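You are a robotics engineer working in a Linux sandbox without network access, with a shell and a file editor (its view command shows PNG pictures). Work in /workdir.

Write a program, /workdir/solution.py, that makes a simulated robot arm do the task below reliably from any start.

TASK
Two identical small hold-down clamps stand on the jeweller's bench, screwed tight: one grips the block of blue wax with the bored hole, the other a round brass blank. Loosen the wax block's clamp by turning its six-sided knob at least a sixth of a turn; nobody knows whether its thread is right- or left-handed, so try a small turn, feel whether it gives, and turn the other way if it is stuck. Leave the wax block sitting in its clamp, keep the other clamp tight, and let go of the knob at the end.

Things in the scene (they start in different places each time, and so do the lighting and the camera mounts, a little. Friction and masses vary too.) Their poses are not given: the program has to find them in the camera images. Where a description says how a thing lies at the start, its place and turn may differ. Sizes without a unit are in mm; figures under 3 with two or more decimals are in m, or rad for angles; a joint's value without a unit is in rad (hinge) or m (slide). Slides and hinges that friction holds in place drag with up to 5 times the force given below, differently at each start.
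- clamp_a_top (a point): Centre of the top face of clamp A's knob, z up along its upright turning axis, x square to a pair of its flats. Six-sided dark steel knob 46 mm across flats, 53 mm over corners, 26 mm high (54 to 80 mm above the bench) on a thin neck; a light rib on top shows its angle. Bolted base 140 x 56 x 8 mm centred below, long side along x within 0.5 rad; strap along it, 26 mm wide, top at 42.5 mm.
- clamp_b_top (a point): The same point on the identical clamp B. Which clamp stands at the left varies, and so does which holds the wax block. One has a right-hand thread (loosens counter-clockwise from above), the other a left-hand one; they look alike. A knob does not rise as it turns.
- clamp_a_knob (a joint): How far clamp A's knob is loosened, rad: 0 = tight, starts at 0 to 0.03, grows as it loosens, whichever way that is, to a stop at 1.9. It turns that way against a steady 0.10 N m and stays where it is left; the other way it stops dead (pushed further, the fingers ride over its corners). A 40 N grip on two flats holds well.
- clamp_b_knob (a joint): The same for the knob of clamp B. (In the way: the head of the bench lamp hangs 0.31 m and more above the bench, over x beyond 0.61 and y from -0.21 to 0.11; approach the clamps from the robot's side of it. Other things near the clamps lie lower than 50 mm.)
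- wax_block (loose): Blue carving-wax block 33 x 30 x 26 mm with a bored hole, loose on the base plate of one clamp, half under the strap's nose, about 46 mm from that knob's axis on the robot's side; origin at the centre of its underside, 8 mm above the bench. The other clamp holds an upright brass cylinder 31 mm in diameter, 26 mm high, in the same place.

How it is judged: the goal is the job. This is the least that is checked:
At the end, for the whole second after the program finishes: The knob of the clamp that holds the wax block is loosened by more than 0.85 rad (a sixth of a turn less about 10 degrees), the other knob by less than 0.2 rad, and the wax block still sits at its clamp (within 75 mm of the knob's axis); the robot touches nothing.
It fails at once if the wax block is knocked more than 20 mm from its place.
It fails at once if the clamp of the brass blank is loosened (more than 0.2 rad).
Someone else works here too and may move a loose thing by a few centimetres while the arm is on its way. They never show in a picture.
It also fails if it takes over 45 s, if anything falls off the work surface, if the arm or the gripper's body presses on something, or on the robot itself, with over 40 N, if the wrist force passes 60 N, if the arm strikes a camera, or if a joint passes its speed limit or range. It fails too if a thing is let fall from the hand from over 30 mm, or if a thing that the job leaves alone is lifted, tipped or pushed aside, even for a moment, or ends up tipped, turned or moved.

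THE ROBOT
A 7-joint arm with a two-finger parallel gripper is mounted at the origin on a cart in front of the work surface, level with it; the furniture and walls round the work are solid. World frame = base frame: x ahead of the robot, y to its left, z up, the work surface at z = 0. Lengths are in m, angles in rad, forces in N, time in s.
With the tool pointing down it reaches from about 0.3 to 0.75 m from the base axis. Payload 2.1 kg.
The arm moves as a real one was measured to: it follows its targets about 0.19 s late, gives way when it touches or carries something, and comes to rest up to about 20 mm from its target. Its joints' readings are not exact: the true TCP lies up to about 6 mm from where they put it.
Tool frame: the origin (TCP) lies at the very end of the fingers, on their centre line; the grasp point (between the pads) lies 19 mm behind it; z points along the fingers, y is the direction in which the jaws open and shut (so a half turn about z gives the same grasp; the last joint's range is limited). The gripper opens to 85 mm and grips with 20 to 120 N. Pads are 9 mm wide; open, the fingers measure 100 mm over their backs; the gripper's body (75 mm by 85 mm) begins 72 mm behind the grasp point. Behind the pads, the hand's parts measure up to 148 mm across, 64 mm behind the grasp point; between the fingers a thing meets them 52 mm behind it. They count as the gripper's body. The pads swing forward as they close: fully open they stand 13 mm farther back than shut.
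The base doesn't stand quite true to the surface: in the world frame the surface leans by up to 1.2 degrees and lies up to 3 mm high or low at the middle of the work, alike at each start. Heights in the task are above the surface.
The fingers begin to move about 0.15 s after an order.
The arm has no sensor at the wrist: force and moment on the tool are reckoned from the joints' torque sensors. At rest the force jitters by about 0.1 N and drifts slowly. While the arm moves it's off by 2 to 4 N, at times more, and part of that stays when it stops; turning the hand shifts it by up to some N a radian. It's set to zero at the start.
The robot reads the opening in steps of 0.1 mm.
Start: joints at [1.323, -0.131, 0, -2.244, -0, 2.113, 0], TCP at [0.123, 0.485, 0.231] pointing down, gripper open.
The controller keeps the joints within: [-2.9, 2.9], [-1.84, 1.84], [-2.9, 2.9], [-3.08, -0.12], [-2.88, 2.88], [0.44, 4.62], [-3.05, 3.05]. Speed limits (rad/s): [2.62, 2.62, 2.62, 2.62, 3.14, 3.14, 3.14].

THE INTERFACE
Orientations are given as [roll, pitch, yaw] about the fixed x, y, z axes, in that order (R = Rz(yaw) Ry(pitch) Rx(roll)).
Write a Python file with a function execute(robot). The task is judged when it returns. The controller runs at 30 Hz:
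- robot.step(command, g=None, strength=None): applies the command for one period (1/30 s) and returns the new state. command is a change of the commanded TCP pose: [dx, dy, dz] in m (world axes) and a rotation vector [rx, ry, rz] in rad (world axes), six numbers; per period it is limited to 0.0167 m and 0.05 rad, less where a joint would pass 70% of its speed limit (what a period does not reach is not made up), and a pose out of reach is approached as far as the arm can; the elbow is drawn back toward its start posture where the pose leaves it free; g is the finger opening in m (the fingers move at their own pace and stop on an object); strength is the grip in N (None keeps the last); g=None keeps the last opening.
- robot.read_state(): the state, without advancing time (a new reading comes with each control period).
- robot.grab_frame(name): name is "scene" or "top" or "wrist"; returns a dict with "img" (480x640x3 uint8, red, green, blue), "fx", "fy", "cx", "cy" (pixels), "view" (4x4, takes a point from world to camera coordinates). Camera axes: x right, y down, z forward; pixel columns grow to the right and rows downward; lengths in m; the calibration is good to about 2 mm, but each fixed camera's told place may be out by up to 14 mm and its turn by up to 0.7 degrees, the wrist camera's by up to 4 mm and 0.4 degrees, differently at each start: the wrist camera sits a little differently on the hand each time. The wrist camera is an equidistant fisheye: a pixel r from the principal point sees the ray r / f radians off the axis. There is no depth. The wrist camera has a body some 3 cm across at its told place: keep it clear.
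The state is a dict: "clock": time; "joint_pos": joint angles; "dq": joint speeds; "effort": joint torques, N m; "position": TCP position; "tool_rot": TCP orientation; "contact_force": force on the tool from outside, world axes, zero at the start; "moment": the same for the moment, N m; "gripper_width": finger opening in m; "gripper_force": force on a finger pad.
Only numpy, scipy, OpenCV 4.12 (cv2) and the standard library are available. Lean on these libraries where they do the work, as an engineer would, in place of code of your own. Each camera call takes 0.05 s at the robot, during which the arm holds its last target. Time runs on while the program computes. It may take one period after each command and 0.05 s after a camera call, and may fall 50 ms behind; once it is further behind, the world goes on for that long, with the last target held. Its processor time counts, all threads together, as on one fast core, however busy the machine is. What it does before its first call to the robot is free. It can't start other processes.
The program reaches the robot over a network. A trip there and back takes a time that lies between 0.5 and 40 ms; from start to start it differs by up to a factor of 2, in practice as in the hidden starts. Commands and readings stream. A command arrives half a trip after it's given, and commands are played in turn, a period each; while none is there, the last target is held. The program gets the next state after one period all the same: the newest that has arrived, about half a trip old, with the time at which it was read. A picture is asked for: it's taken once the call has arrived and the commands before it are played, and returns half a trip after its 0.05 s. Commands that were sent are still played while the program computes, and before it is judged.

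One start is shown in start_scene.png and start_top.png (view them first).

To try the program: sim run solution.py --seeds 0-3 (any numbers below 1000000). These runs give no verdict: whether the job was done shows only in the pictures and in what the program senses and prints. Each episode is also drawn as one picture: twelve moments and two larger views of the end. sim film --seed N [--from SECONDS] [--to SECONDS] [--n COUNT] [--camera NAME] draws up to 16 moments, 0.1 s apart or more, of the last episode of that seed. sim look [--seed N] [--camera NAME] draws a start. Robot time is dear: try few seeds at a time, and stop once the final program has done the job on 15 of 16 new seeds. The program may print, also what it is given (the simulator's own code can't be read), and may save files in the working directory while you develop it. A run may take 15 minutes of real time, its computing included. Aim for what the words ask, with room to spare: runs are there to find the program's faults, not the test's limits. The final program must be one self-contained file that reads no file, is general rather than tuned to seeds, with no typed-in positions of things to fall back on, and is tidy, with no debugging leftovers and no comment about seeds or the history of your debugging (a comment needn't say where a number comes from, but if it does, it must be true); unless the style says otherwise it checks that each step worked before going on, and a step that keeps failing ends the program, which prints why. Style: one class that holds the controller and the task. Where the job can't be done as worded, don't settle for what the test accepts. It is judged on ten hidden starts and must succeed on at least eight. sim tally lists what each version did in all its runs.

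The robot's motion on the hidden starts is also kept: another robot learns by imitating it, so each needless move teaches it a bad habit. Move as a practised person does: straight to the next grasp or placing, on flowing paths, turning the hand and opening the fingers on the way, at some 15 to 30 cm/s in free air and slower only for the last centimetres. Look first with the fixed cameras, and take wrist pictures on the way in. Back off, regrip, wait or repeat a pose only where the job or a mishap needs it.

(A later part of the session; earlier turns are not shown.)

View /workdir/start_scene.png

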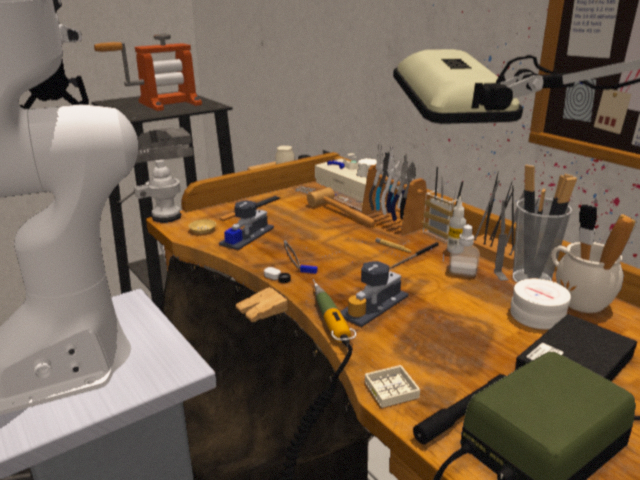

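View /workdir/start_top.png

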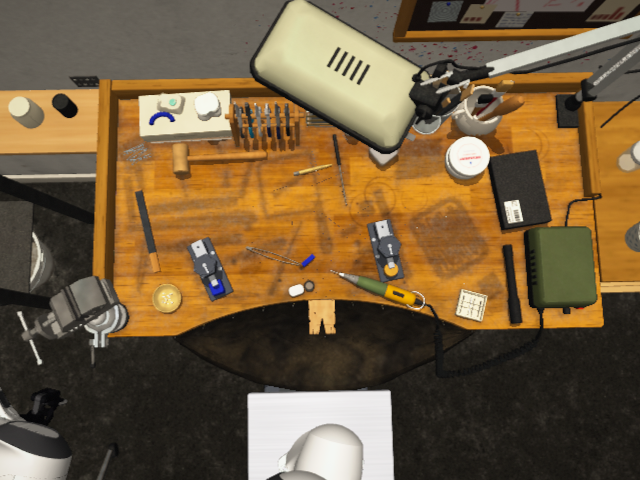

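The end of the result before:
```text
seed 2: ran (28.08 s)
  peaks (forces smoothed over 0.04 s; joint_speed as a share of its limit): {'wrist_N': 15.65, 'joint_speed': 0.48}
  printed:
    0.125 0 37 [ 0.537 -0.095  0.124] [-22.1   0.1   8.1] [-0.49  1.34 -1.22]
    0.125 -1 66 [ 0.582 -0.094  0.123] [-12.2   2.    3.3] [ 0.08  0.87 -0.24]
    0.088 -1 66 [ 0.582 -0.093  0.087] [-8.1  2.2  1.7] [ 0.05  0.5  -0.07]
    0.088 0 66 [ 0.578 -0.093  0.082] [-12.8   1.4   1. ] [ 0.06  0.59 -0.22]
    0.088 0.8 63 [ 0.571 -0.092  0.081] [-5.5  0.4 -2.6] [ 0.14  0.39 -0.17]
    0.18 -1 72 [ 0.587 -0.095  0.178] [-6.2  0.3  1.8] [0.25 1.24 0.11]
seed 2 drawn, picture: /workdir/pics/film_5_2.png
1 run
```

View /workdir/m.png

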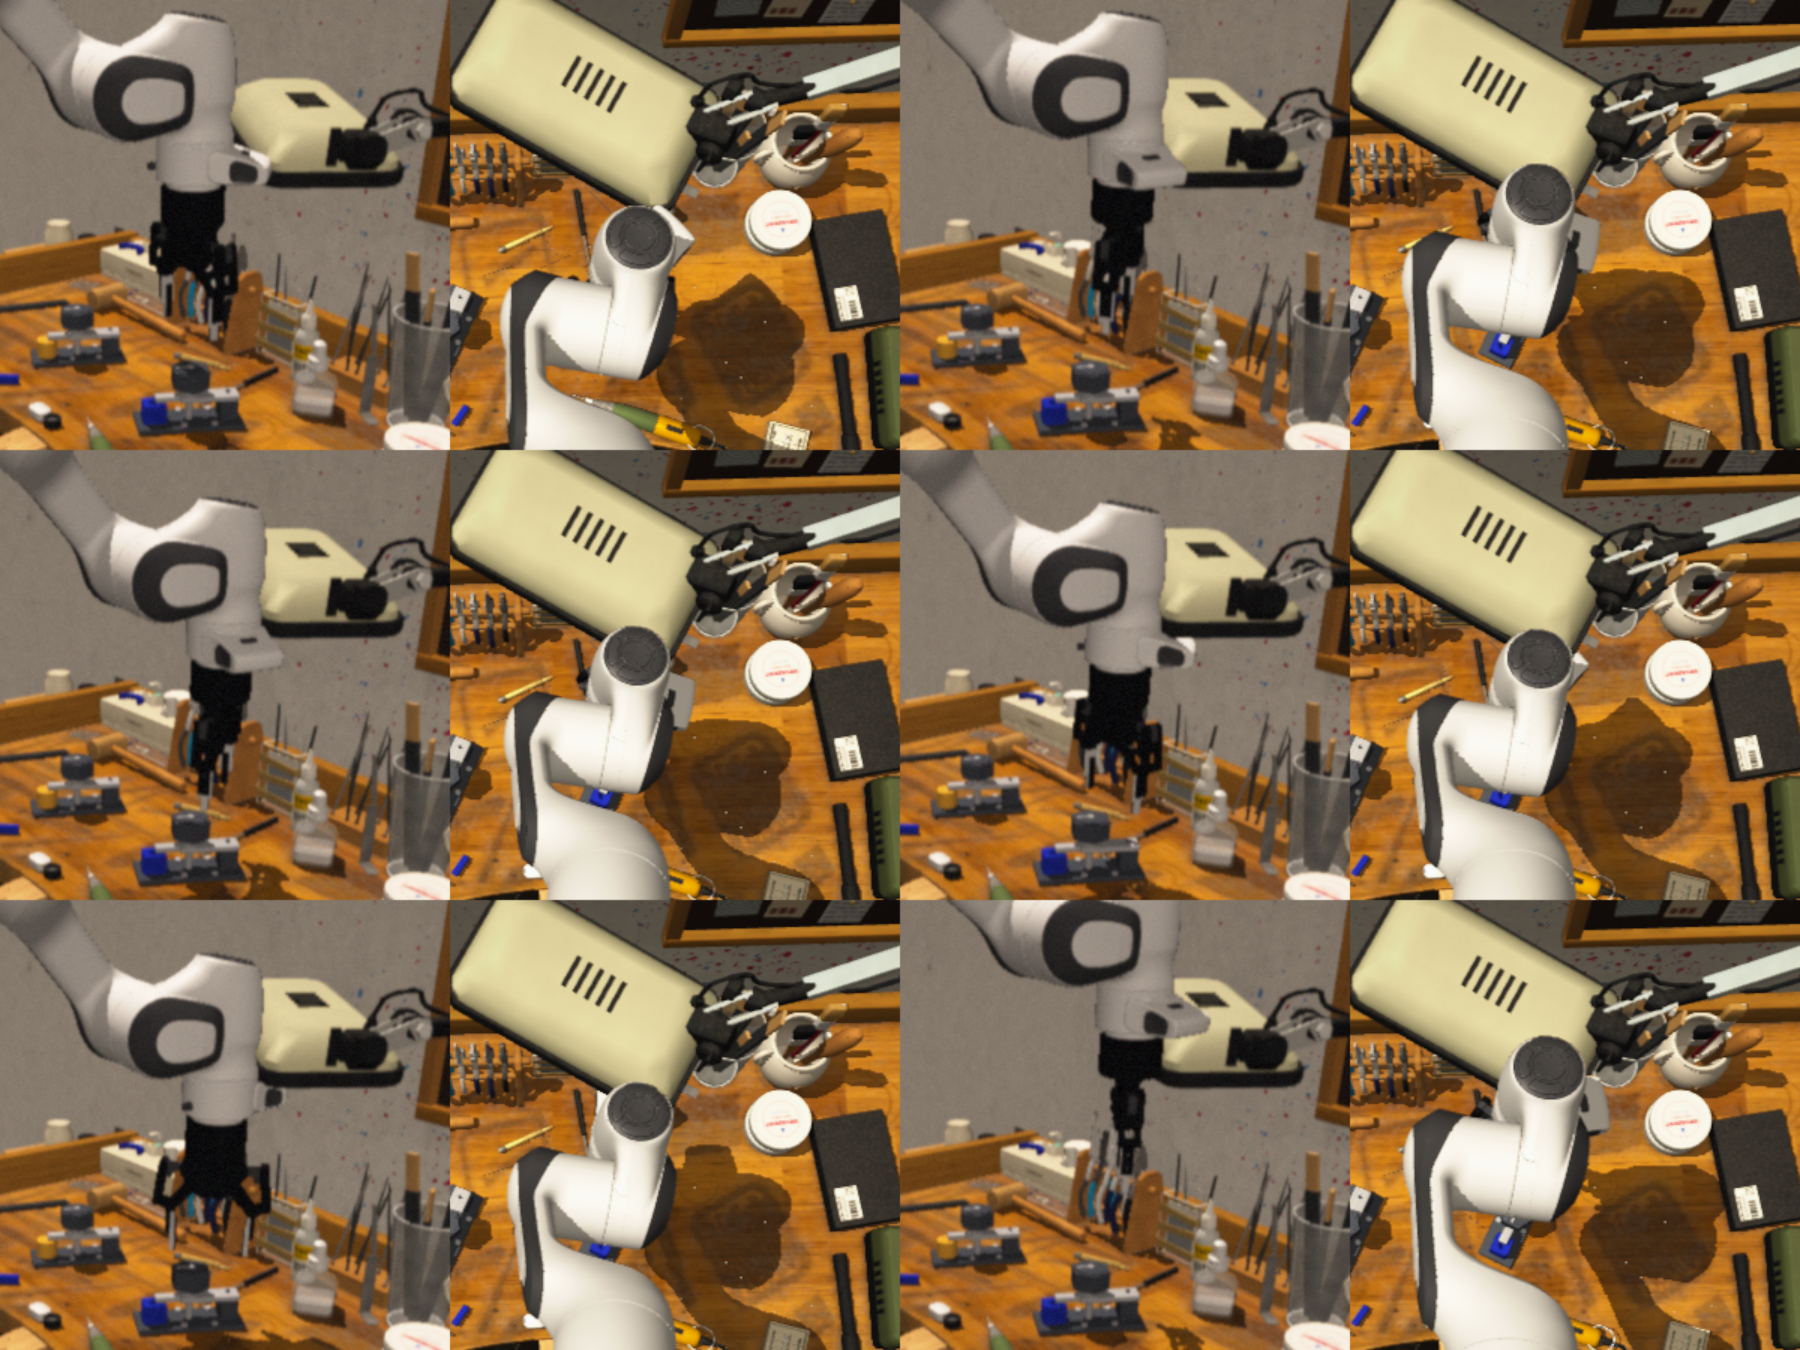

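```bash
cd /workdir; cat > t2.py <<'E'
import pickle,glob,cv2,numpy as np
def proj(f,P):
    c=P@f['view'][:3,:3].T+f['view'][:3,3]
    r=np.hypot(c[...,0],c[...,1])+1e-9
    return (c[...,:2]*(np.arctan2(r,c[...,2])/r)[...,None]*[f['fx'],f['fy']]+[f['cx'],f['cy']]).astype(np.float32)
R=[]
for n in sorted(glob.glob('d/p_*')):
    d=pickle.load(open(n,'rb'));x,y,a=d['est']
    k=-np.arange(-225,225)*.0003;X,Y=np.meshgrid(x+k,y+k,indexing='ij')
    R.append(np.hstack([cv2.remap(f['img'],proj(f,np.dstack([X,Y,0*X+.08])),None,cv2.INTER_CUBIC) for f in [d['fr'][i] for i in (1,2,3,5)]]))
cv2.imwrite('m.png',(255*(np.vstack(R)[...,::-1]/255)**.7).astype(np.uint8))
I=[cv2.imread(f'pics/look_{i}.png') for i in (10,11,14,29,31,20)]
I=[cv2.resize(i[130:350,60:460],None,fx=2,fy=2,interpolation=cv2.INTER_CUBIC) for i in I]
cv2.imwrite('m2.png',np.vstack([np.hstack(I[k:k+2]) for k in (0,2,4)]))
E
python3 t2.py
```

View /workdir/m.png

View /workdir/m2.png

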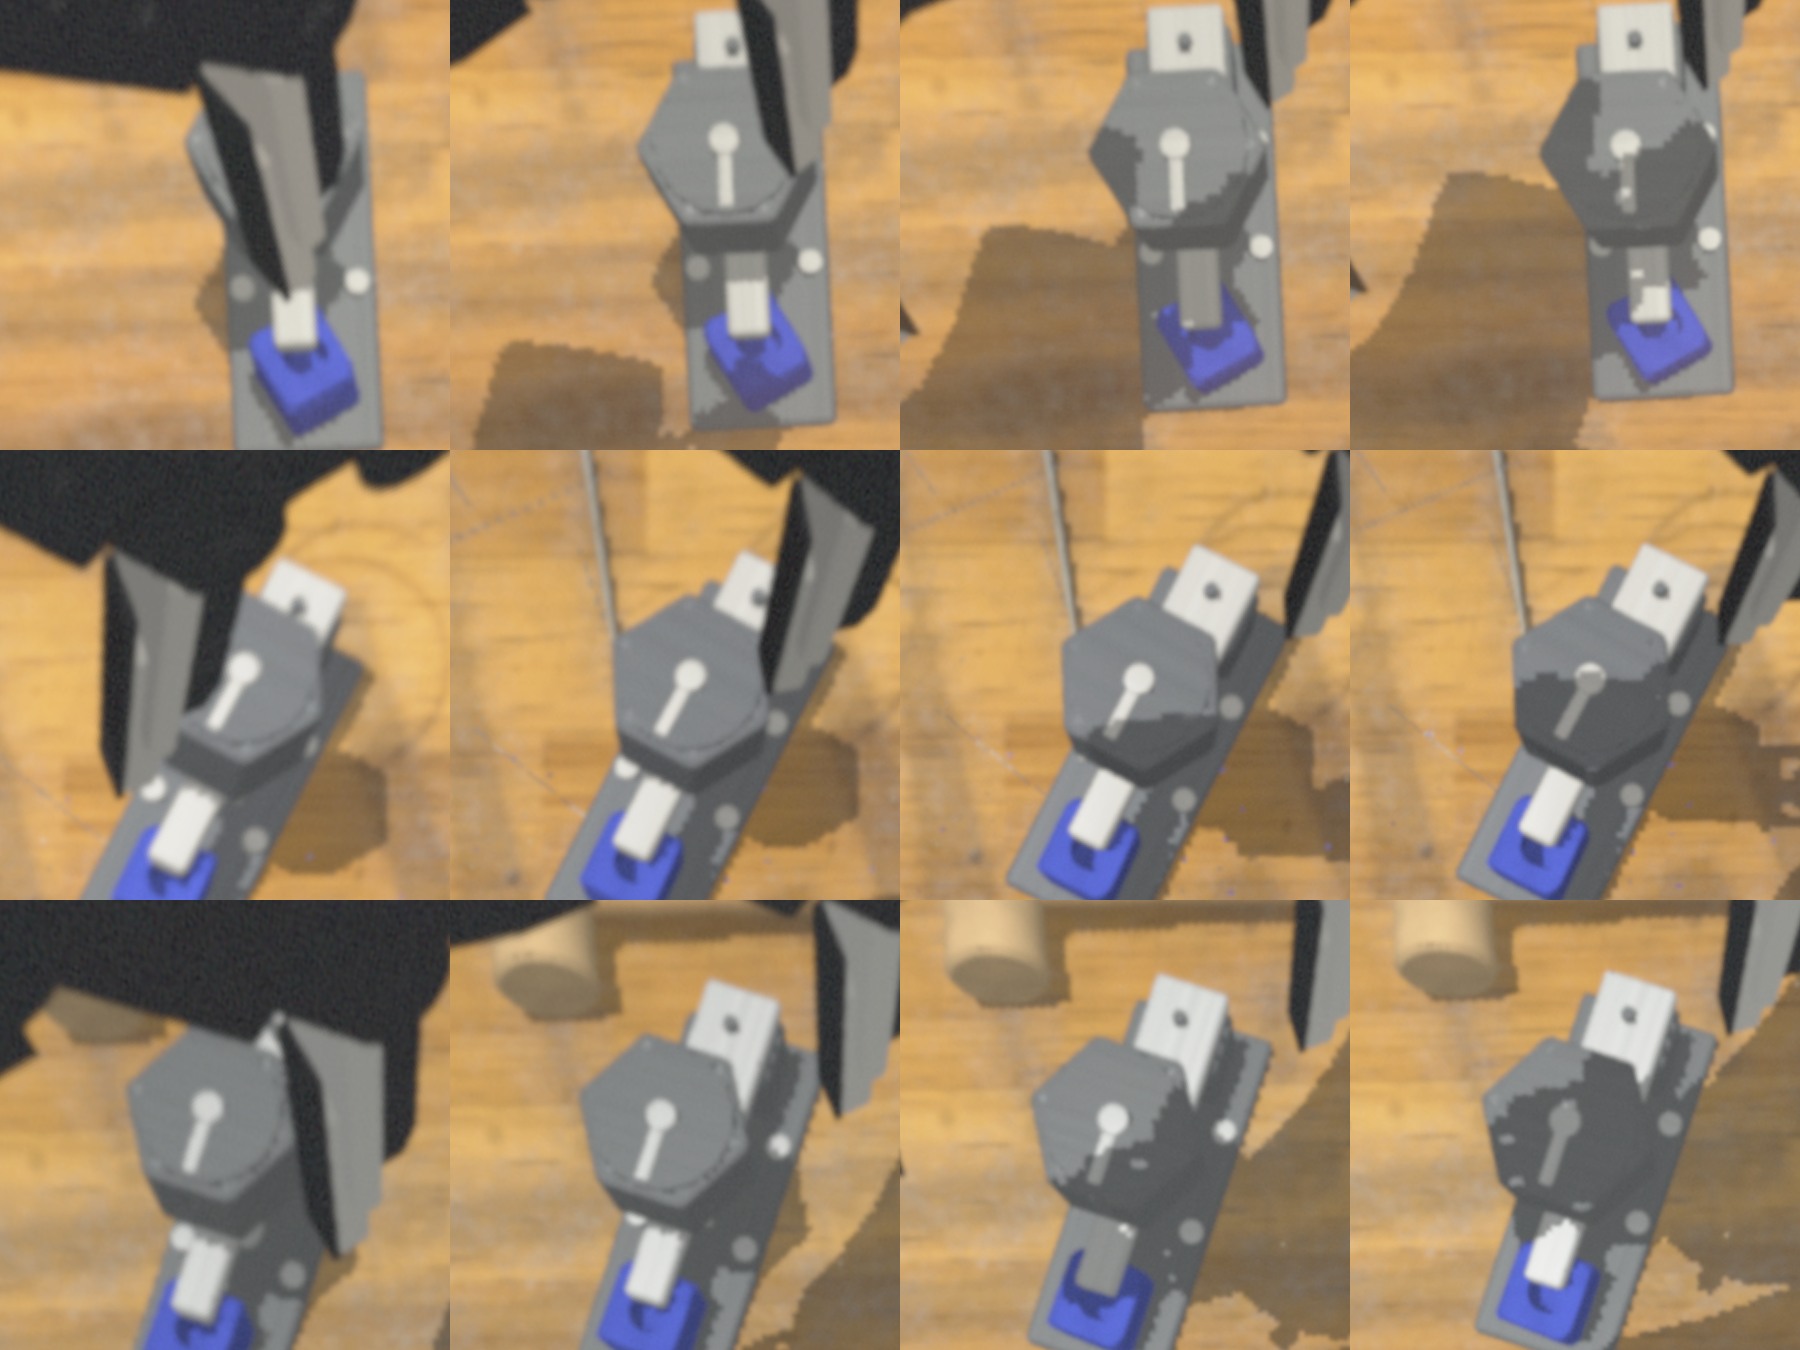

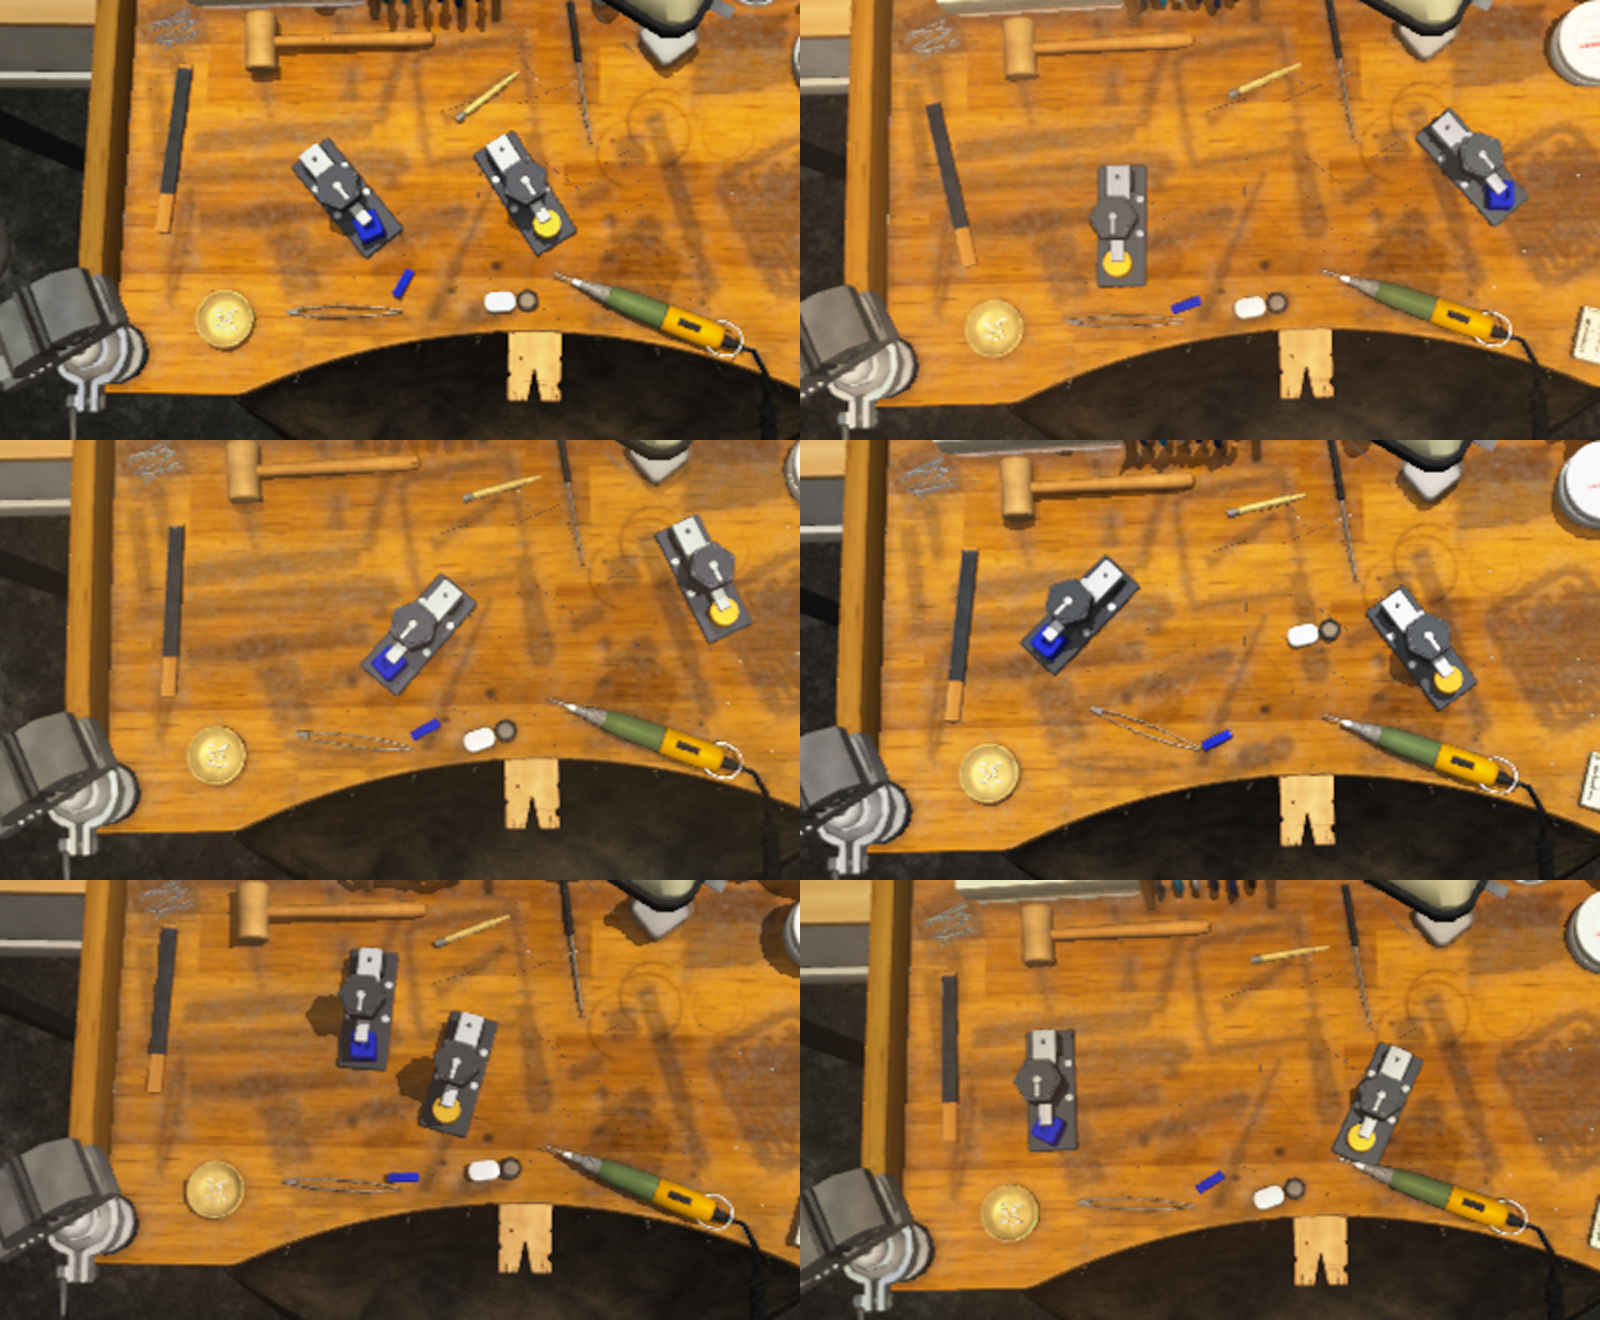

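```bash
cd /workdir; cat > solution.py <<'E'
"""Loosen the hold-down clamp that grips the blue wax block.

The top camera picks the clamp, the wrist camera places its knob on the way in,
and the moment on the tool tells which way the thread gives.
A hand pose is [x, y, z, yaw], with the fingers pointing down.
"""
import cv2
import numpy as np
from numpy.lib.stride_tricks import sliding_window_view
from scipy.interpolate import BPoly
from scipy.optimize import minimize
from scipy.spatial.transform import Rotation


class ClampLoosener:
    # Scene
    KNOB_TOP = 0.080
    KNOB_FLATS = 0.046
    BASE_TOP = 0.008
    BASE_HALF = (0.070, 0.028)
    WAX_OFFSET = 0.046
    LAMP_X, LAMP_LEFT = 0.61, 0.11
    SIXTH = np.pi / 3

    # Arm
    DT = 1 / 30
    LAG = 0.19
    SPEED = 0.28
    WRIST_RADIUS = 0.10      # swept by the boss on the last link, with a margin
    FORCE_LIMIT = 30.0

    # Grasp and turn
    OPEN, READY = 0.085, 0.072
    GRIP_DEPTH = 0.024
    GRIP_FORCE = 60.0
    TURN = SIXTH + 0.2
    TRIAL_TURN = 0.2
    TRIAL_RATE, TURN_RATE = 0.35, 1.1
    STUCK_MOMENT = 0.9

    # Least scores at which a picture is believed
    MIN_CLAMP_SCORE = 0.95
    MIN_WAX_SHARE = 0.15
    MIN_KNOB_SCORE = 0.5

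    def __init__(self, robot):
        self.robot = robot
        self.edges = self.clamp_edges()
        self.state = robot.read_state()
        self.target = self.pose()
        self.history = [(self.state["clock"], *self.target)]
        self.sent_position = self.target[:3].copy()
        self.sent_rotation = self.rotation()
        self.trim = np.zeros(6)  # added to the target to cancel the arm's sag
        self.clamp = None        # knob top x, y, z, knob angle, base angle

    # ------------------------------------------------------------------ vision

    @staticmethod
    def sample(frame, image, points, fisheye=True):
        """Values of the image at a 2-D array of world points."""
        p = points @ frame["view"][:3, :3].T + frame["view"][:3, 3]
        r = np.hypot(p[..., 0], p[..., 1]) + 1e-12
        scale = np.arctan2(r, p[..., 2]) / r if fisheye else 1 / p[..., 2]
        u = frame["cx"] + frame["fx"] * scale * p[..., 0]
        v = frame["cy"] + frame["fy"] * scale * p[..., 1]
        return cv2.remap(image, np.float32(u), np.float32(v), cv2.INTER_LINEAR)

    @staticmethod
    def grid(xs, ys, z):
        x, y = np.meshgrid(xs, ys, indexing="ij")
        return np.dstack([x, y, np.full_like(x, z)])

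    def find_wax_clamp(self, frame):
        """Find, in the top picture, the grey plate on wood with blue at its near end."""
        cell = 0.003
        xs, ys = np.arange(0.33, 0.72, cell), np.arange(-0.42, 0.42, cell)
        bench = self.sample(frame, frame["img"], self.grid(xs, ys, 0.025), fisheye=False)
        r, g, b = cv2.split(np.float32(bench))
        not_wood = np.float32(b > 0.6 * r)
        blue = np.float32((b > 1.5 * r) & (b > 1.4 * g) & (b > 40))
        span = np.arange(-30, 31) * cell
        found = []
        for angle in np.arange(-1.0, 1.01, 0.1):
            p = (span[:, None] + 1j * span) * np.exp(-1j * angle)
            out = np.maximum(abs(p.real) - self.BASE_HALF[0], abs(p.imag) - self.BASE_HALF[1])
            plate, rim = out < 0, (out >= 0) & (out < 0.012)
            seat = abs(p + self.WAX_OFFSET) < 0.022
            wax = cv2.filter2D(blue, -1, seat / seat.sum())
            score = wax + cv2.filter2D(not_wood, -1, plate / plate.sum() - rim / rim.sum())
            score[wax < self.MIN_WAX_SHARE] = 0
            _, best, _, (j, i) = cv2.minMaxLoc(score)
            found.append((best, xs[i], ys[j], angle))
        best, x, y, angle = max(found)
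        return np.array([x, y, self.KNOB_TOP, angle, angle]), best

    def clamp_edges(self):
        """Point pairs just inside and outside each outline, as x + iy about the axis."""
        def side(a, b, count):
            points = a + (b - a) * (np.arange(count) + 0.5) / count
            outward = -1j * (b - a) / abs(b - a)
            return points + 0.0012 * outward * np.array([[-1], [1]])

        def outline(corners, count):
            return np.hstack([side(a, b, count) for a, b in zip(corners, np.roll(corners, -1))])

        ring = np.exp(1j * self.SIXTH * (np.arange(6) + 0.5))
        corner = complex(*self.BASE_HALF)
        return {
            "flats": outline(ring * self.KNOB_FLATS / np.sqrt(3), 4),
            "rib": np.hstack([outline(ring * 0.0052, 1),
                              side(-0.006 + 0.002j, -0.020 + 0.002j, 4),
                              side(-0.020 - 0.002j, -0.006 - 0.002j, 4)]),
            "base": outline(np.array([corner, -corner.conjugate(), -corner, corner.conjugate()]), 8),
        }

    @staticmethod
    def edge_score(part, inside, outside):
        """Mean evidence for an outline; the last axis holds log brightness and log redness."""
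        step = inside - outside
        brighter, redder = step[..., 0], step[..., 1]
        if part == "flats":
            contrast = abs(brighter) + np.maximum(-redder, 0)
        else:
            contrast = brighter if part == "rib" else -redder
        return (contrast / (abs(contrast) + 0.25)).mean(axis=0)

    def find_knob(self, frame, guess, reach, swing):
        """Fit the clamp's outlines to a wrist picture, within reach (m) and swing (rad)."""
        r, g, b = cv2.split(cv2.log(cv2.GaussianBlur(np.float32(frame["img"]), (3, 3), 0) + 5))
        image = cv2.merge([g, np.maximum(r - b, 0)])
        drop = self.KNOB_TOP - self.BASE_TOP

        # Coarse: try every shift on a grid, for each angle of the knob and of the base.
        cell = 0.0012
        shifts, pad = int(reach / cell), 66
        span = np.arange(-shifts - pad, shifts + pad + 1) * cell

        def scan(parts, z, angles):
            plane = self.sample(frame, image, self.grid(guess[0] + span, guess[1] + span, z))
            windows = sliding_window_view(plane, (2 * shifts + 1, 2 * shifts + 1, 2))[:, :, 0]
            scores = np.zeros((len(angles), 2 * shifts + 1, 2 * shifts + 1))
            for score, angle in zip(scores, angles):
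                for part in parts:
                    p = np.round(self.edges[part] * np.exp(1j * angle) / cell)
                    pairs = windows[p.real.astype(int) + pad, p.imag.astype(int) + pad]
                    score += self.edge_score(part, *pairs)
            return scores.max(axis=0), angles[scores.argmax(axis=0)]

        knob, knob_angle = scan(("flats", "rib"), guess[2],
                                guess[3] + np.arange(-swing, swing + 0.01, 0.1))
        base, base_angle = scan(("base",), guess[2] - drop, guess[4] + np.linspace(-0.12, 0.12, 7))
        base = cv2.dilate(base, np.ones((3, 3)))  # slack for the uncertain height
        _, _, _, (j, i) = cv2.minMaxLoc(knob + base)
        coarse = np.array([guess[0] + (i - shifts) * cell, guess[1] + (j - shifts) * cell,
                           guess[2], knob_angle[i, j], base_angle[i, j]])

        # Fine: free all five numbers.
        def cost(clamp):
            total = 0.0
            for part, pairs in self.edges.items():
                z, angle = (clamp[2] - drop, clamp[4]) if part == "base" else clamp[2:4]
                p = pairs * np.exp(1j * angle) + complex(*clamp[:2])
                points = np.dstack([p.real, p.imag, np.full(p.shape, z)])
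                total += self.edge_score(part, *self.sample(frame, image, points))
            return -total / len(self.edges)

        simplex = coarse + np.vstack([np.zeros(5), np.diag([0.001, 0.001, 0.004, 0.04, 0.02])])
        fit = minimize(cost, coarse, method="Nelder-Mead",
                       options={"initial_simplex": simplex, "maxfev": 130})
        return fit.x, -fit.fun

    def look_at_knob(self, reach, swing):
        """Update the clamp's pose from a wrist picture; tell whether it was seen."""
        clamp, score = self.find_knob(self.robot.grab_frame("wrist"), self.clamp, reach, swing)
        seen = score > self.MIN_KNOB_SCORE and abs(clamp[2] - self.KNOB_TOP) < 0.02
        if seen:
            self.clamp = clamp
        return seen

    # -------------------------------------------------------------- controller

    @staticmethod
    def pointing_down(yaw):
        return Rotation.from_euler("xyz", [np.pi, 0, yaw])

    @staticmethod
    def ease(u):
        u = np.clip(u, 0, 1)
        return u * u * (3 - 2 * u)

    def rotation(self):
        return Rotation.from_euler("xyz", self.state["tool_rot"])

    def pose(self):
        """The measured pose, its yaw unwrapped by the joint angles."""
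        q = self.state["joint_pos"]
        yaw = np.unwrap([q[0] + q[2] - q[6], self.state["tool_rot"][2]])[1]
        return np.append(self.state["position"], yaw)

    def command(self, target, opening=None, trim_gain=0.0):
        """Send one period's target; with a gain (1/s), also trim out the following error."""
        if trim_gain:
            times, *columns = np.array(self.history[-20:]).T
            due = np.array([np.interp(self.state["clock"] - self.LAG, times, c) for c in columns])
            twist = (self.pointing_down(due[3]) * self.rotation().inv()).as_rotvec()
            error = np.append(due[:3] - self.state["position"], twist)
            limit = np.repeat([0.025, 0.06], 3)
            self.trim = np.clip(self.trim + trim_gain * self.DT * error, -limit, limit)
        rotation = Rotation.from_rotvec(self.trim[3:]) * self.pointing_down(target[3])
        move = target[:3] + self.trim[:3] - self.sent_position
        turn = (rotation * self.sent_rotation.inv()).as_rotvec()
        move /= max(1, np.linalg.norm(move) / 0.014)
        turn /= max(1, np.linalg.norm(turn) / 0.048)
        self.sent_position += move
        self.sent_rotation = Rotation.from_rotvec(turn) * self.sent_rotation
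        self.target = np.array(target)
        self.state = self.robot.step(np.append(move, turn), g=opening, strength=self.GRIP_FORCE)
        self.history.append((self.state["clock"], *target))

    def force(self):
        return np.linalg.norm(self.state["contact_force"])

    def glide(self, points, duration, opening=None, trim_gain=0.0):
        """Follow the Bezier curve from the present target over the given poses."""
        curve = BPoly(np.array([self.target, *points])[:, None], [0, 1])
        for u in np.linspace(0, 1, round(duration / self.DT) + 1)[1:]:
            self.command(curve(self.ease(u)), opening, trim_gain)

    # -------------------------------------------------------------------- task

    def grasp_pose(self, near_yaw):
        """The pose with the pads on two flats whose yaw is nearest the given one."""
        x, y, z, angle, _ = self.clamp
        yaw = angle + self.SIXTH / 2
        yaw += self.SIXTH * round((near_yaw - yaw) / self.SIXTH)
        return np.array([x, y, z - self.GRIP_DEPTH, yaw])

    def handy_yaw(self):
        """A yaw that leaves room to turn both ways, the last link's boss clear of the lamp."""
        x, y = self.clamp[:2]
        return np.arctan2(y, x) - (0.95 if y < self.LAMP_LEFT else 0.3)

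    def locate(self):
        for _ in range(3):
            self.clamp, score = self.find_wax_clamp(self.robot.grab_frame("top"))
            if score > self.MIN_CLAMP_SCORE:
                return
        raise RuntimeError("the top camera shows no clamp with a wax block")

    def approach_path(self, start, goal):
        """Lengths along, and points of, a curve that ends straight down on the knob.

        It first bends toward the middle, round the tall vise on the bench's corner.
        """
        x, y, z = goal[:3]
        points = [start[:3], start[:3] + [0.08, -0.20, 0.0],
                  [x - 0.16, min(0.7 * y + 0.05, 0.22), start[2]],
                  [x, y, z + 0.16], [x, y, z + 0.11], [x, y, z]]
        path = BPoly(np.array(points)[:, None], [0, 1])(np.linspace(0, 1, 300))
        return np.append(0, np.cumsum(np.linalg.norm(np.diff(path, axis=0), axis=1))), path

    def approach(self):
        """Sweep to the knob, bending the path to what the wrist camera sees on the way."""
        start = self.target
        planned = goal = self.grasp_pose(self.handy_yaw())
        lengths, path = self.approach_path(start, planned)
        looks = [0.12, 0.06]  # path left to go at each wrist picture
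        shift, shift_rate = np.zeros(4), np.zeros(4)
        left, speed, seen = lengths[-1], 0.0, False
        while left > 0:
            if looks and left < looks[0]:
                looks.pop(0)
                seen |= self.look_at_knob(*((0.01, 0.2) if seen else (0.04, 0.5)))
                if not (looks or seen):
                    self.search_from_rest()
                    speed = 0.0
                goal = self.grasp_pose(goal[3])
            speed = min(speed + 0.6 * self.DT, self.SPEED, 0.03 + 1.3 * left)
            left = max(left - speed * self.DT, 0)
            done = lengths[-1] - left
            yaw = start[3] + (planned[3] - start[3]) * self.ease(done / (lengths[-1] - 0.06))
            shift_rate += (64 * (goal - planned - shift) - 16 * shift_rate) * self.DT
            shift += shift_rate * self.DT
            pose = np.append([np.interp(done, lengths, axis) for axis in path.T], yaw)
            self.command(pose + shift, self.OPEN if looks else self.READY,
                         trim_gain=2.5 if left < 0.15 else 0.0)
            if self.force() > self.FORCE_LIMIT:
                raise RuntimeError("the arm met something on its way to the knob")

    def search_from_rest(self):
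        """Hold still and search a wider patch for a knob that was missed in passing."""
        for _ in range(3):
            self.glide([self.target], 0.3)
            if self.look_at_knob(0.06, 0.6):
                return
        raise RuntimeError("the wrist camera cannot make out the knob")

    def grip(self):
        """Close on the knob; tell whether the pads lie on two flats."""
        goal = self.grasp_pose(self.target[3])
        for _ in range(30):
            if np.linalg.norm(self.pose()[:3] - goal[:3]) < 0.008:
                break
            self.command(goal, trim_gain=2.5)
        else:
            return False
        for _ in range(45):
            before = self.state["gripper_width"]
            self.command(goal, 0.0, trim_gain=2.5 if before > self.KNOB_FLATS + 0.012 else 0.0)
            width = self.state["gripper_width"]
            if self.state["gripper_force"] > 0.6 * self.GRIP_FORCE and before - width < 0.0002:
                return abs(width - self.KNOB_FLATS) < 0.003
        return False

    def turn(self, direction, origin, rest_moment):
        """Turn gently, then on at full pace if the knob gives; tell whether it gave."""
        pose, rate = self.target.copy(), 0.0
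        end = origin + direction * self.TURN
        for _ in range(240):
            turned = direction * (self.pose()[3] - origin)
            left = direction * (end - pose[3])
            if left < 1e-6 and abs(self.state["dq"][6]) < 0.15:
                break
            pace = self.TRIAL_RATE if -0.03 < direction * (pose[3] - origin) and turned < self.TRIAL_TURN else self.TURN_RATE
            rate = min(rate + 3.0 * self.DT, pace, np.sqrt(5.0 * max(left, 0)))
            pose[3] += direction * min(rate * self.DT, left)
            self.command(pose)
            resistance = -direction * (self.state["moment"][2] - rest_moment)
            riding = self.state["gripper_width"] > self.KNOB_FLATS + 0.003
            if resistance > self.STUCK_MOMENT or riding or self.force() > self.FORCE_LIMIT:
                break
        return turned > self.TRIAL_TURN

    def loosen(self):
        """Try counter-clockwise first, and clockwise if that way is stuck."""
        origin, rest_moment = self.pose()[3], self.state["moment"][2]
        if not self.turn(1, origin, rest_moment):
            self.turn(-1, origin, rest_moment)
        self.clamp[3] += self.pose()[3] - origin

    def let_go(self):
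        """Open and lift off; near the lamp also draw back, the knob passing between the pads."""
        for _ in range(45):
            self.command(self.target, self.OPEN)
            if self.state["gripper_width"] > self.KNOB_FLATS + 0.018:
                break
        else:
            raise RuntimeError("the fingers do not open")
        x, y, _, yaw = self.target
        back = max(x + self.WRIST_RADIUS - self.LAMP_X, 0) if y < self.LAMP_LEFT else 0
        above = self.target + [0, 0, 0.028, 0]
        away = above - back * np.cos(yaw) * np.array([np.cos(yaw), np.sin(yaw), 0, 0])
        self.glide([(self.target + above) / 2, away], 0.6)
        self.glide([away], self.LAG)

    def run(self):
        self.locate()
        self.approach()
        tight_angle = self.clamp[3]
        for attempt in range(3):
            if attempt:
                goal = self.grasp_pose(self.handy_yaw())
                above = np.array([*goal[:2], self.target[2], goal[3]])
                self.glide([above, above, above, goal], 2.5, trim_gain=2.5)
            gripped = self.grip()
            if gripped:
                self.loosen()
            self.let_go()
            if not self.look_at_knob(0.012, 1.3):
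                self.search_from_rest()
            turned = self.clamp[3] - tight_angle
            if abs(turned) >= self.SIXTH:
                way = "counter-clockwise" if turned > 0 else "clockwise"
                print(f"Loosened the wax block's clamp by {abs(turned):.2f} rad, {way}.")
                return
        raise RuntimeError("the knob does not turn far enough" if gripped else "the fingers do not seat on the knob")


def execute(robot):
    try:
        ClampLoosener(robot).run()
    except RuntimeError as failure:
        print(f"Stopped: {failure}.")
E
cat > dbg_tail.py <<'E'

import pickle,time
class Dbg(ClampLoosener):
    def __init__(s,r): s.log=[]; s.fr=[]; s.ph='app'; super().__init__(r)
    def command(s,t,*a,**k): super().command(t,*a,**k); s.log.append((s.ph,np.array(t),s.pose(),s.trim.copy(),s.state))
    def find_wax_clamp(s,f):
        r=super().find_wax_clamp(f); s.top=r[0]; s.topf=f; print('top',r[0].round(3),round(r[1],2)); return r
    def find_knob(s,f,*a):
        t=time.process_time(); r=super().find_knob(f,*a); s.fr.append((f,[np.copy(x) for x in a],r)); print('knob t=%.2f'%s.state['clock'],r[0].round(4),round(r[1],2),'cpu %.3f'%(time.process_time()-t)); return r
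    def grip(s):
        s.ph='grip'; r=super().grip(); print('grip t=%.2f'%s.state['clock'],r,s.state['gripper_width'],((s.pose()-s.target)*1e3).round(1),s.state['contact_force'].round(1)); return r
    def turn(s,d,o,m,*a):
        s.ph='turn%d'%d; n=len(s.log); r=super().turn(d,o,m,*a); L=s.log[n:]
        print('turn t=%.2f'%s.state['clock'],d,r,'yaw %.3f'%(s.pose()[3]-o),'maxM %.2f'%max(-d*(l[4]['moment'][2]-m) for l in L),'maxW %.4f'%max(l[4]['gripper_width'] for l in L),'maxF %.1f'%max(np.linalg.norm(l[4]['contact_force']) for l in L),'q7 %.2f'%s.state['joint_pos'][6]); s.ph='go'; return r
def execute(robot):
    c=Dbg(robot)
    try: c.run()
    except RuntimeError as e: print('Stopped',e)
    n='d/r_%.3f_%.3f.pkl'%tuple(c.top[:2]); print(n)
    pickle.dump(dict(log=c.log,fr=c.fr,top=c.topf),open(n,'wb'))
E
cat > t3.py <<'E'
import pickle,glob,numpy as np,time
from solution import *
c=ClampLoosener.__new__(ClampLoosener); c.edges=c.clamp_edges()
for n in sorted(glob.glob('d/p_*')):
    d=pickle.load(open(n,'rb')); t=time.process_time(); g,s=c.find_wax_clamp(d['top']); print(g,s,time.process_time()-t)
    for f in d['fr']:
        t=time.process_time(); r,s=c.find_knob(f,g,.04,.5); t=time.process_time()-t
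        print('  ',r.round(4),round(s,2),round(t,3),'wrong place:',[round(float(c.find_knob(f,g+o,.025,.5)[1]),2) for o in ([-.05,0,0,0,0],[.04,0,0,0,0],[0,.04,0,0,0],[0,-.06,0,0,0])])
V=np.array([[.41,.44],[.357,.395],[.3,.43],[.23,.47],[.245,.544]])
for g in ([.46,.32],[.57,.32],[.46,.15],[.57,-.1],[.57,-.28],[.46,-.28]):
    L,p=c.approach_path(np.array([.123,.485,.23,0]),np.array([*g,.056,0]))
    print(g,L[-1].round(2),'vise',np.linalg.norm(p[:,None,:2]-V,axis=2).min(0).round(3),'minr',np.hypot(*p.T[:2]).min().round(2),'lamp',np.linalg.norm(p[:,:2]-[.62,-.11],axis=1).min().round(3),[ (p[np.searchsorted(L,L[-1]-k)]-p[-1]).round(3) for k in (.16,.08,.02)])
E
python3 t3.py
```

```text
[ 5.37000000e-01  2.46000000e-01  8.00000000e-02 -2.22044605e-16
 -2.22044605e-16] 1.4279844760894775 0.06905462299999998
   [ 0.5571  0.2311  0.0917 -0.0144  0.0555] 0.44 0.029 wrong place: [0.26, 0.45, 0.26, 0.21]
   [0.5597 0.2342 0.0806 0.1863 0.1022] 0.41 0.024 wrong place: [0.3, 0.41, 0.19, 0.21]
   [0.5582 0.2308 0.0867 0.0602 0.0744] 0.5 0.025 wrong place: [0.31, 0.5, 0.12, 0.22]
   [0.5578 0.2301 0.0864 0.0552 0.0669] 0.53 0.024 wrong place: [0.26, 0.53, 0.18, 0.2]
   [ 0.5575  0.2293  0.0861 -0.0092  0.0533] 0.54 0.025 wrong place: [0.26, 0.54, 0.19, 0.22]
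   [0.5576 0.2294 0.0869 0.0118 0.0623] 0.52 0.025 wrong place: [0.25, 0.52, 0.17, 0.21]
[ 0.543 -0.096  0.08  -0.5   -0.5  ] 1.500412940979004 0.06698166400000005
   [ 0.5379 -0.0988  0.091  -0.5128 -0.4672] 0.54 0.024 wrong place: [0.32, 0.22, 0.2, 0.19]
   [ 0.5389 -0.1003  0.0878 -0.5527 -0.4701] 0.49 0.023 wrong place: [0.28, 0.24, 0.3, 0.19]
   [ 0.5402 -0.1002  0.0834 -0.4885 -0.4654] 0.57 0.023 wrong place: [0.26, 0.31, 0.18, 0.27]
   [ 0.5396 -0.1004  0.0838 -0.5024 -0.4693] 0.58 0.023 wrong place: [0.26, 0.23, 0.18, 0.23]
   [ 0.5394 -0.1004  0.0838 -0.4908 -0.4657] 0.59 0.022 wrong place: [0.27, 0.23, 0.19, 0.22]
   [ 0.5396 -0.1006  0.0844 -0.4998 -0.4629] 0.57 0.022 wrong place: [0.26, 0.25, 0.19, 0.22]
[ 0.585  0.255  0.08  -0.3   -0.3  ] 1.4501513242721558 0.06333662500000026
   [ 0.553   0.2464  0.0784  0.0973 -0.2746] 0.27 0.02 wrong place: [0.27, 0.11, 0.18, 0.21]
   [ 0.5828  0.2577  0.0903 -0.3521 -0.2911] 0.51 0.021 wrong place: [0.24, 0.23, 0.16, 0.22]
   [ 0.5833  0.2571  0.0879 -0.358  -0.3087] 0.56 0.021 wrong place: [0.25, 0.3, 0.19, 0.29]
   [ 0.5837  0.2567  0.0867 -0.3577 -0.3182] 0.52 0.021 wrong place: [0.26, 0.29, 0.19, 0.26]
   [ 0.5837  0.2568  0.0859 -0.3523 -0.3203] 0.54 0.02 wrong place: [0.26, 0.28, 0.23, 0.23]
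   [ 0.5837  0.2566  0.0862 -0.3412 -0.3204] 0.54 0.02 wrong place: [0.28, 0.3, 0.2, 0.24]
[0.46, 0.32] 0.54 vise [0.13  0.106 0.127 0.092 0.136] minr 0.4 lamp 0.457 [array([-0.055, -0.023,  0.136]), array([-0.007, -0.004,  0.079]), array([-0.   , -0.   ,  0.019])]
[0.57, 0.32] 0.64 vise [0.152 0.099 0.109 0.088 0.136] minr 0.42 lamp 0.423 [array([-0.059, -0.021,  0.134]), array([-0.007, -0.004,  0.079]), array([-0.   , -0.   ,  0.019])]
[0.46, 0.15] 0.6 vise [0.233 0.164 0.136 0.092 0.136] minr 0.37 lamp 0.305 [array([-0.056,  0.013,  0.137]), array([-0.007,  0.001,  0.079]), array([-0.   ,  0.   ,  0.019])]
[0.57, -0.1] 0.84 vise [0.236 0.167 0.136 0.092 0.136] minr 0.35 lamp 0.051 [array([-0.052,  0.039,  0.131]), array([-0.007,  0.004,  0.079]), array([-0.   ,  0.   ,  0.019])]
[0.57, -0.28] 0.98 vise [0.245 0.178 0.141 0.093 0.136] minr 0.32 lamp 0.148 [array([-0.046,  0.052,  0.127]), array([-0.007,  0.007,  0.078]), array([-0.   ,  0.   ,  0.019])]
[0.46, -0.28] 0.93 vise [0.256 0.191 0.148 0.095 0.136] minr 0.28 lamp 0.232 [array([-0.043,  0.055,  0.129]), array([-0.007,  0.007,  0.079]), array([-0.   ,  0.   ,  0.019])]
```

```bash
cd /workdir; cat > ov.py <<'E'
import pickle,glob,numpy as np,time
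from solution import *
c=ClampLoosener.__new__(ClampLoosener); c.edges=c.clamp_edges()
def proj(f,P):
    c=P@f['view'][:3,:3].T+f['view'][:3,3]
    r=np.hypot(c[...,0],c[...,1])+1e-9
    return (c[...,:2]*(np.arctan2(r,c[...,2])/r)[...,None]*[f['fx'],f['fy']]+[f['cx'],f['cy']])
def ov(f,r,S=600,K=3):
    o=proj(f,r[:3]); M=np.array([[K,0,S/2-K*o[0]],[0,K,S/2-K*o[1]]]); im=cv2.warpAffine(f['img'][...,::-1],M,(S,S),flags=cv2.INTER_CUBIC); im=(255*(im/255)**.7).astype(np.uint8)
    for part,pairs in c.edges.items():
        z,a=(r[2]-.072,r[4]) if part=='base' else r[2:4]
        p=pairs.mean(0)*np.exp(1j*a)+complex(*r[:2])
        for q in proj(f,np.c_[p.real,p.imag,0*p.real+z]): cv2.circle(im,tuple(np.round((q-o)*K+S/2).astype(int).tolist()),1,(0,0,255),-1)
    return im
if __name__=='__main__':
  R=[]
  for n in sorted(glob.glob('d/p_*')):
    d=pickle.load(open(n,'rb')); g,s=c.find_wax_clamp(d['top'])
    R.append(np.vstack([ov(f,c.find_knob(f,g,.04,.5)[0]) for f in (d['fr'][2],d['fr'][5])]))
  cv2.imwrite('m.png',np.hstack(R))
E
python3 ov.py
```

View /workdir/m.png

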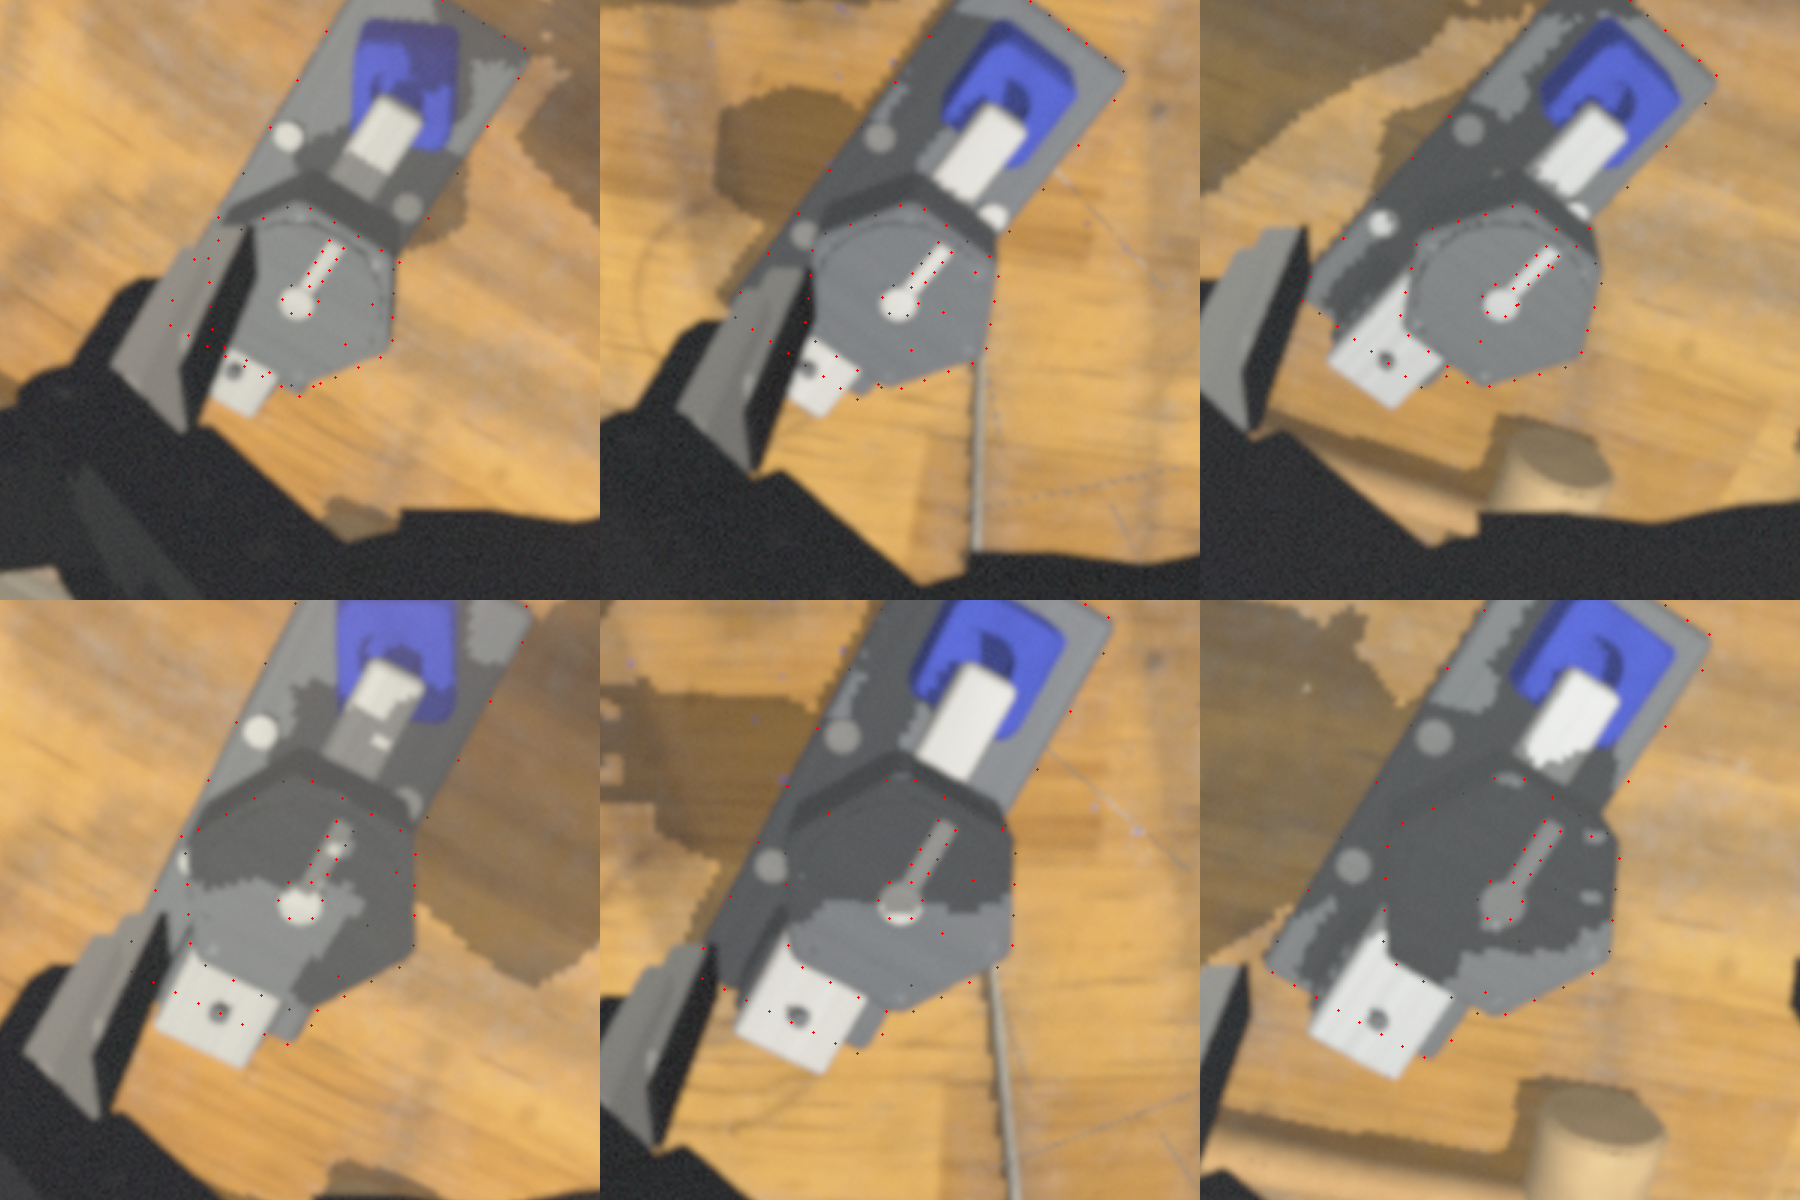

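```bash
cd /workdir; cat > t4.py <<'E'
from ov import *
np.set_printoptions(linewidth=200,precision=2,suppress=True)
for n in sorted(glob.glob('d/p_*')):
    d=pickle.load(open(n,'rb')); g,s=c.find_wax_clamp(d['top']); f=d['fr'][5]; r=c.find_knob(f,g,.04,.5)[0]; print(r*1e3)
    off=np.arange(-6,7)*.0005
    for part,z,a,k in (('base',r[2]-.072,r[4],8),('flats',r[2],r[3],4)):
        e=c.edges[part]; p=(e.mean(0)+off[:,None]*(e[1]-e[0])/.0024)*np.exp(1j*a)+complex(*r[:2])
        v=c.sample(f,np.float32(f['img']),np.dstack([p.real,p.imag,0*p.real+z]))
        red=np.log(v[...,0]+5)-np.log(v[...,2]+5)
        out=[]
        for j in range(p.shape[1]):
            if red[-1,j]-red[0,j]>.5:
                h=lambda y:1e3*(off[-1]-np.trapezoid((y-y[0])/(y[-1]-y[0]),off))
                out.append((j//k,h(red[:,j]),h(v[:,j,0])))
        out=np.array(out); print(part,[out[out[:,0]==s].mean(0) for s in np.unique(out[:,0])])
E
python3 t4.py
```

```text
[557.61 229.41  86.94  11.83  62.33]
base [array([ 0.  , -0.61,  2.42]), array([1.  , 0.18, 1.37]), array([2.  , 0.12, 0.66]), array([ 3.  , -0.85, -0.8 ])]
flats [array([ 0.  , -1.  , -0.66]), array([ 1.  , -0.12, -0.04])]
[ 539.65 -100.61   84.38 -499.82 -462.87]
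base [array([ 0.  , -0.69, -0.51]), array([1.  , 0.18, 0.71]), array([  2.  ,   0.81, -33.1 ]), array([ 3.  , -1.57, -1.6 ])]
flats [array([ 0.  , -0.69, -0.94]), array([ 1.  , -0.46, -0.28]), array([2.  , 1.17, 1.79])]
[ 583.7   256.56   86.18 -341.18 -320.37]
base [array([ 0.  , -1.09, -0.94]), array([ 1.  , -0.49,  0.06]), array([  2.  ,   0.79, 153.59]), array([ 3.  , -0.11, -0.11])]
flats [array([ 0.  , -0.47, -0.45]), array([ 1.  , -0.18,  0.26]), array([2.  , 0.88, 1.05]), array([ 5.  , -0.81, -1.1 ])]
```

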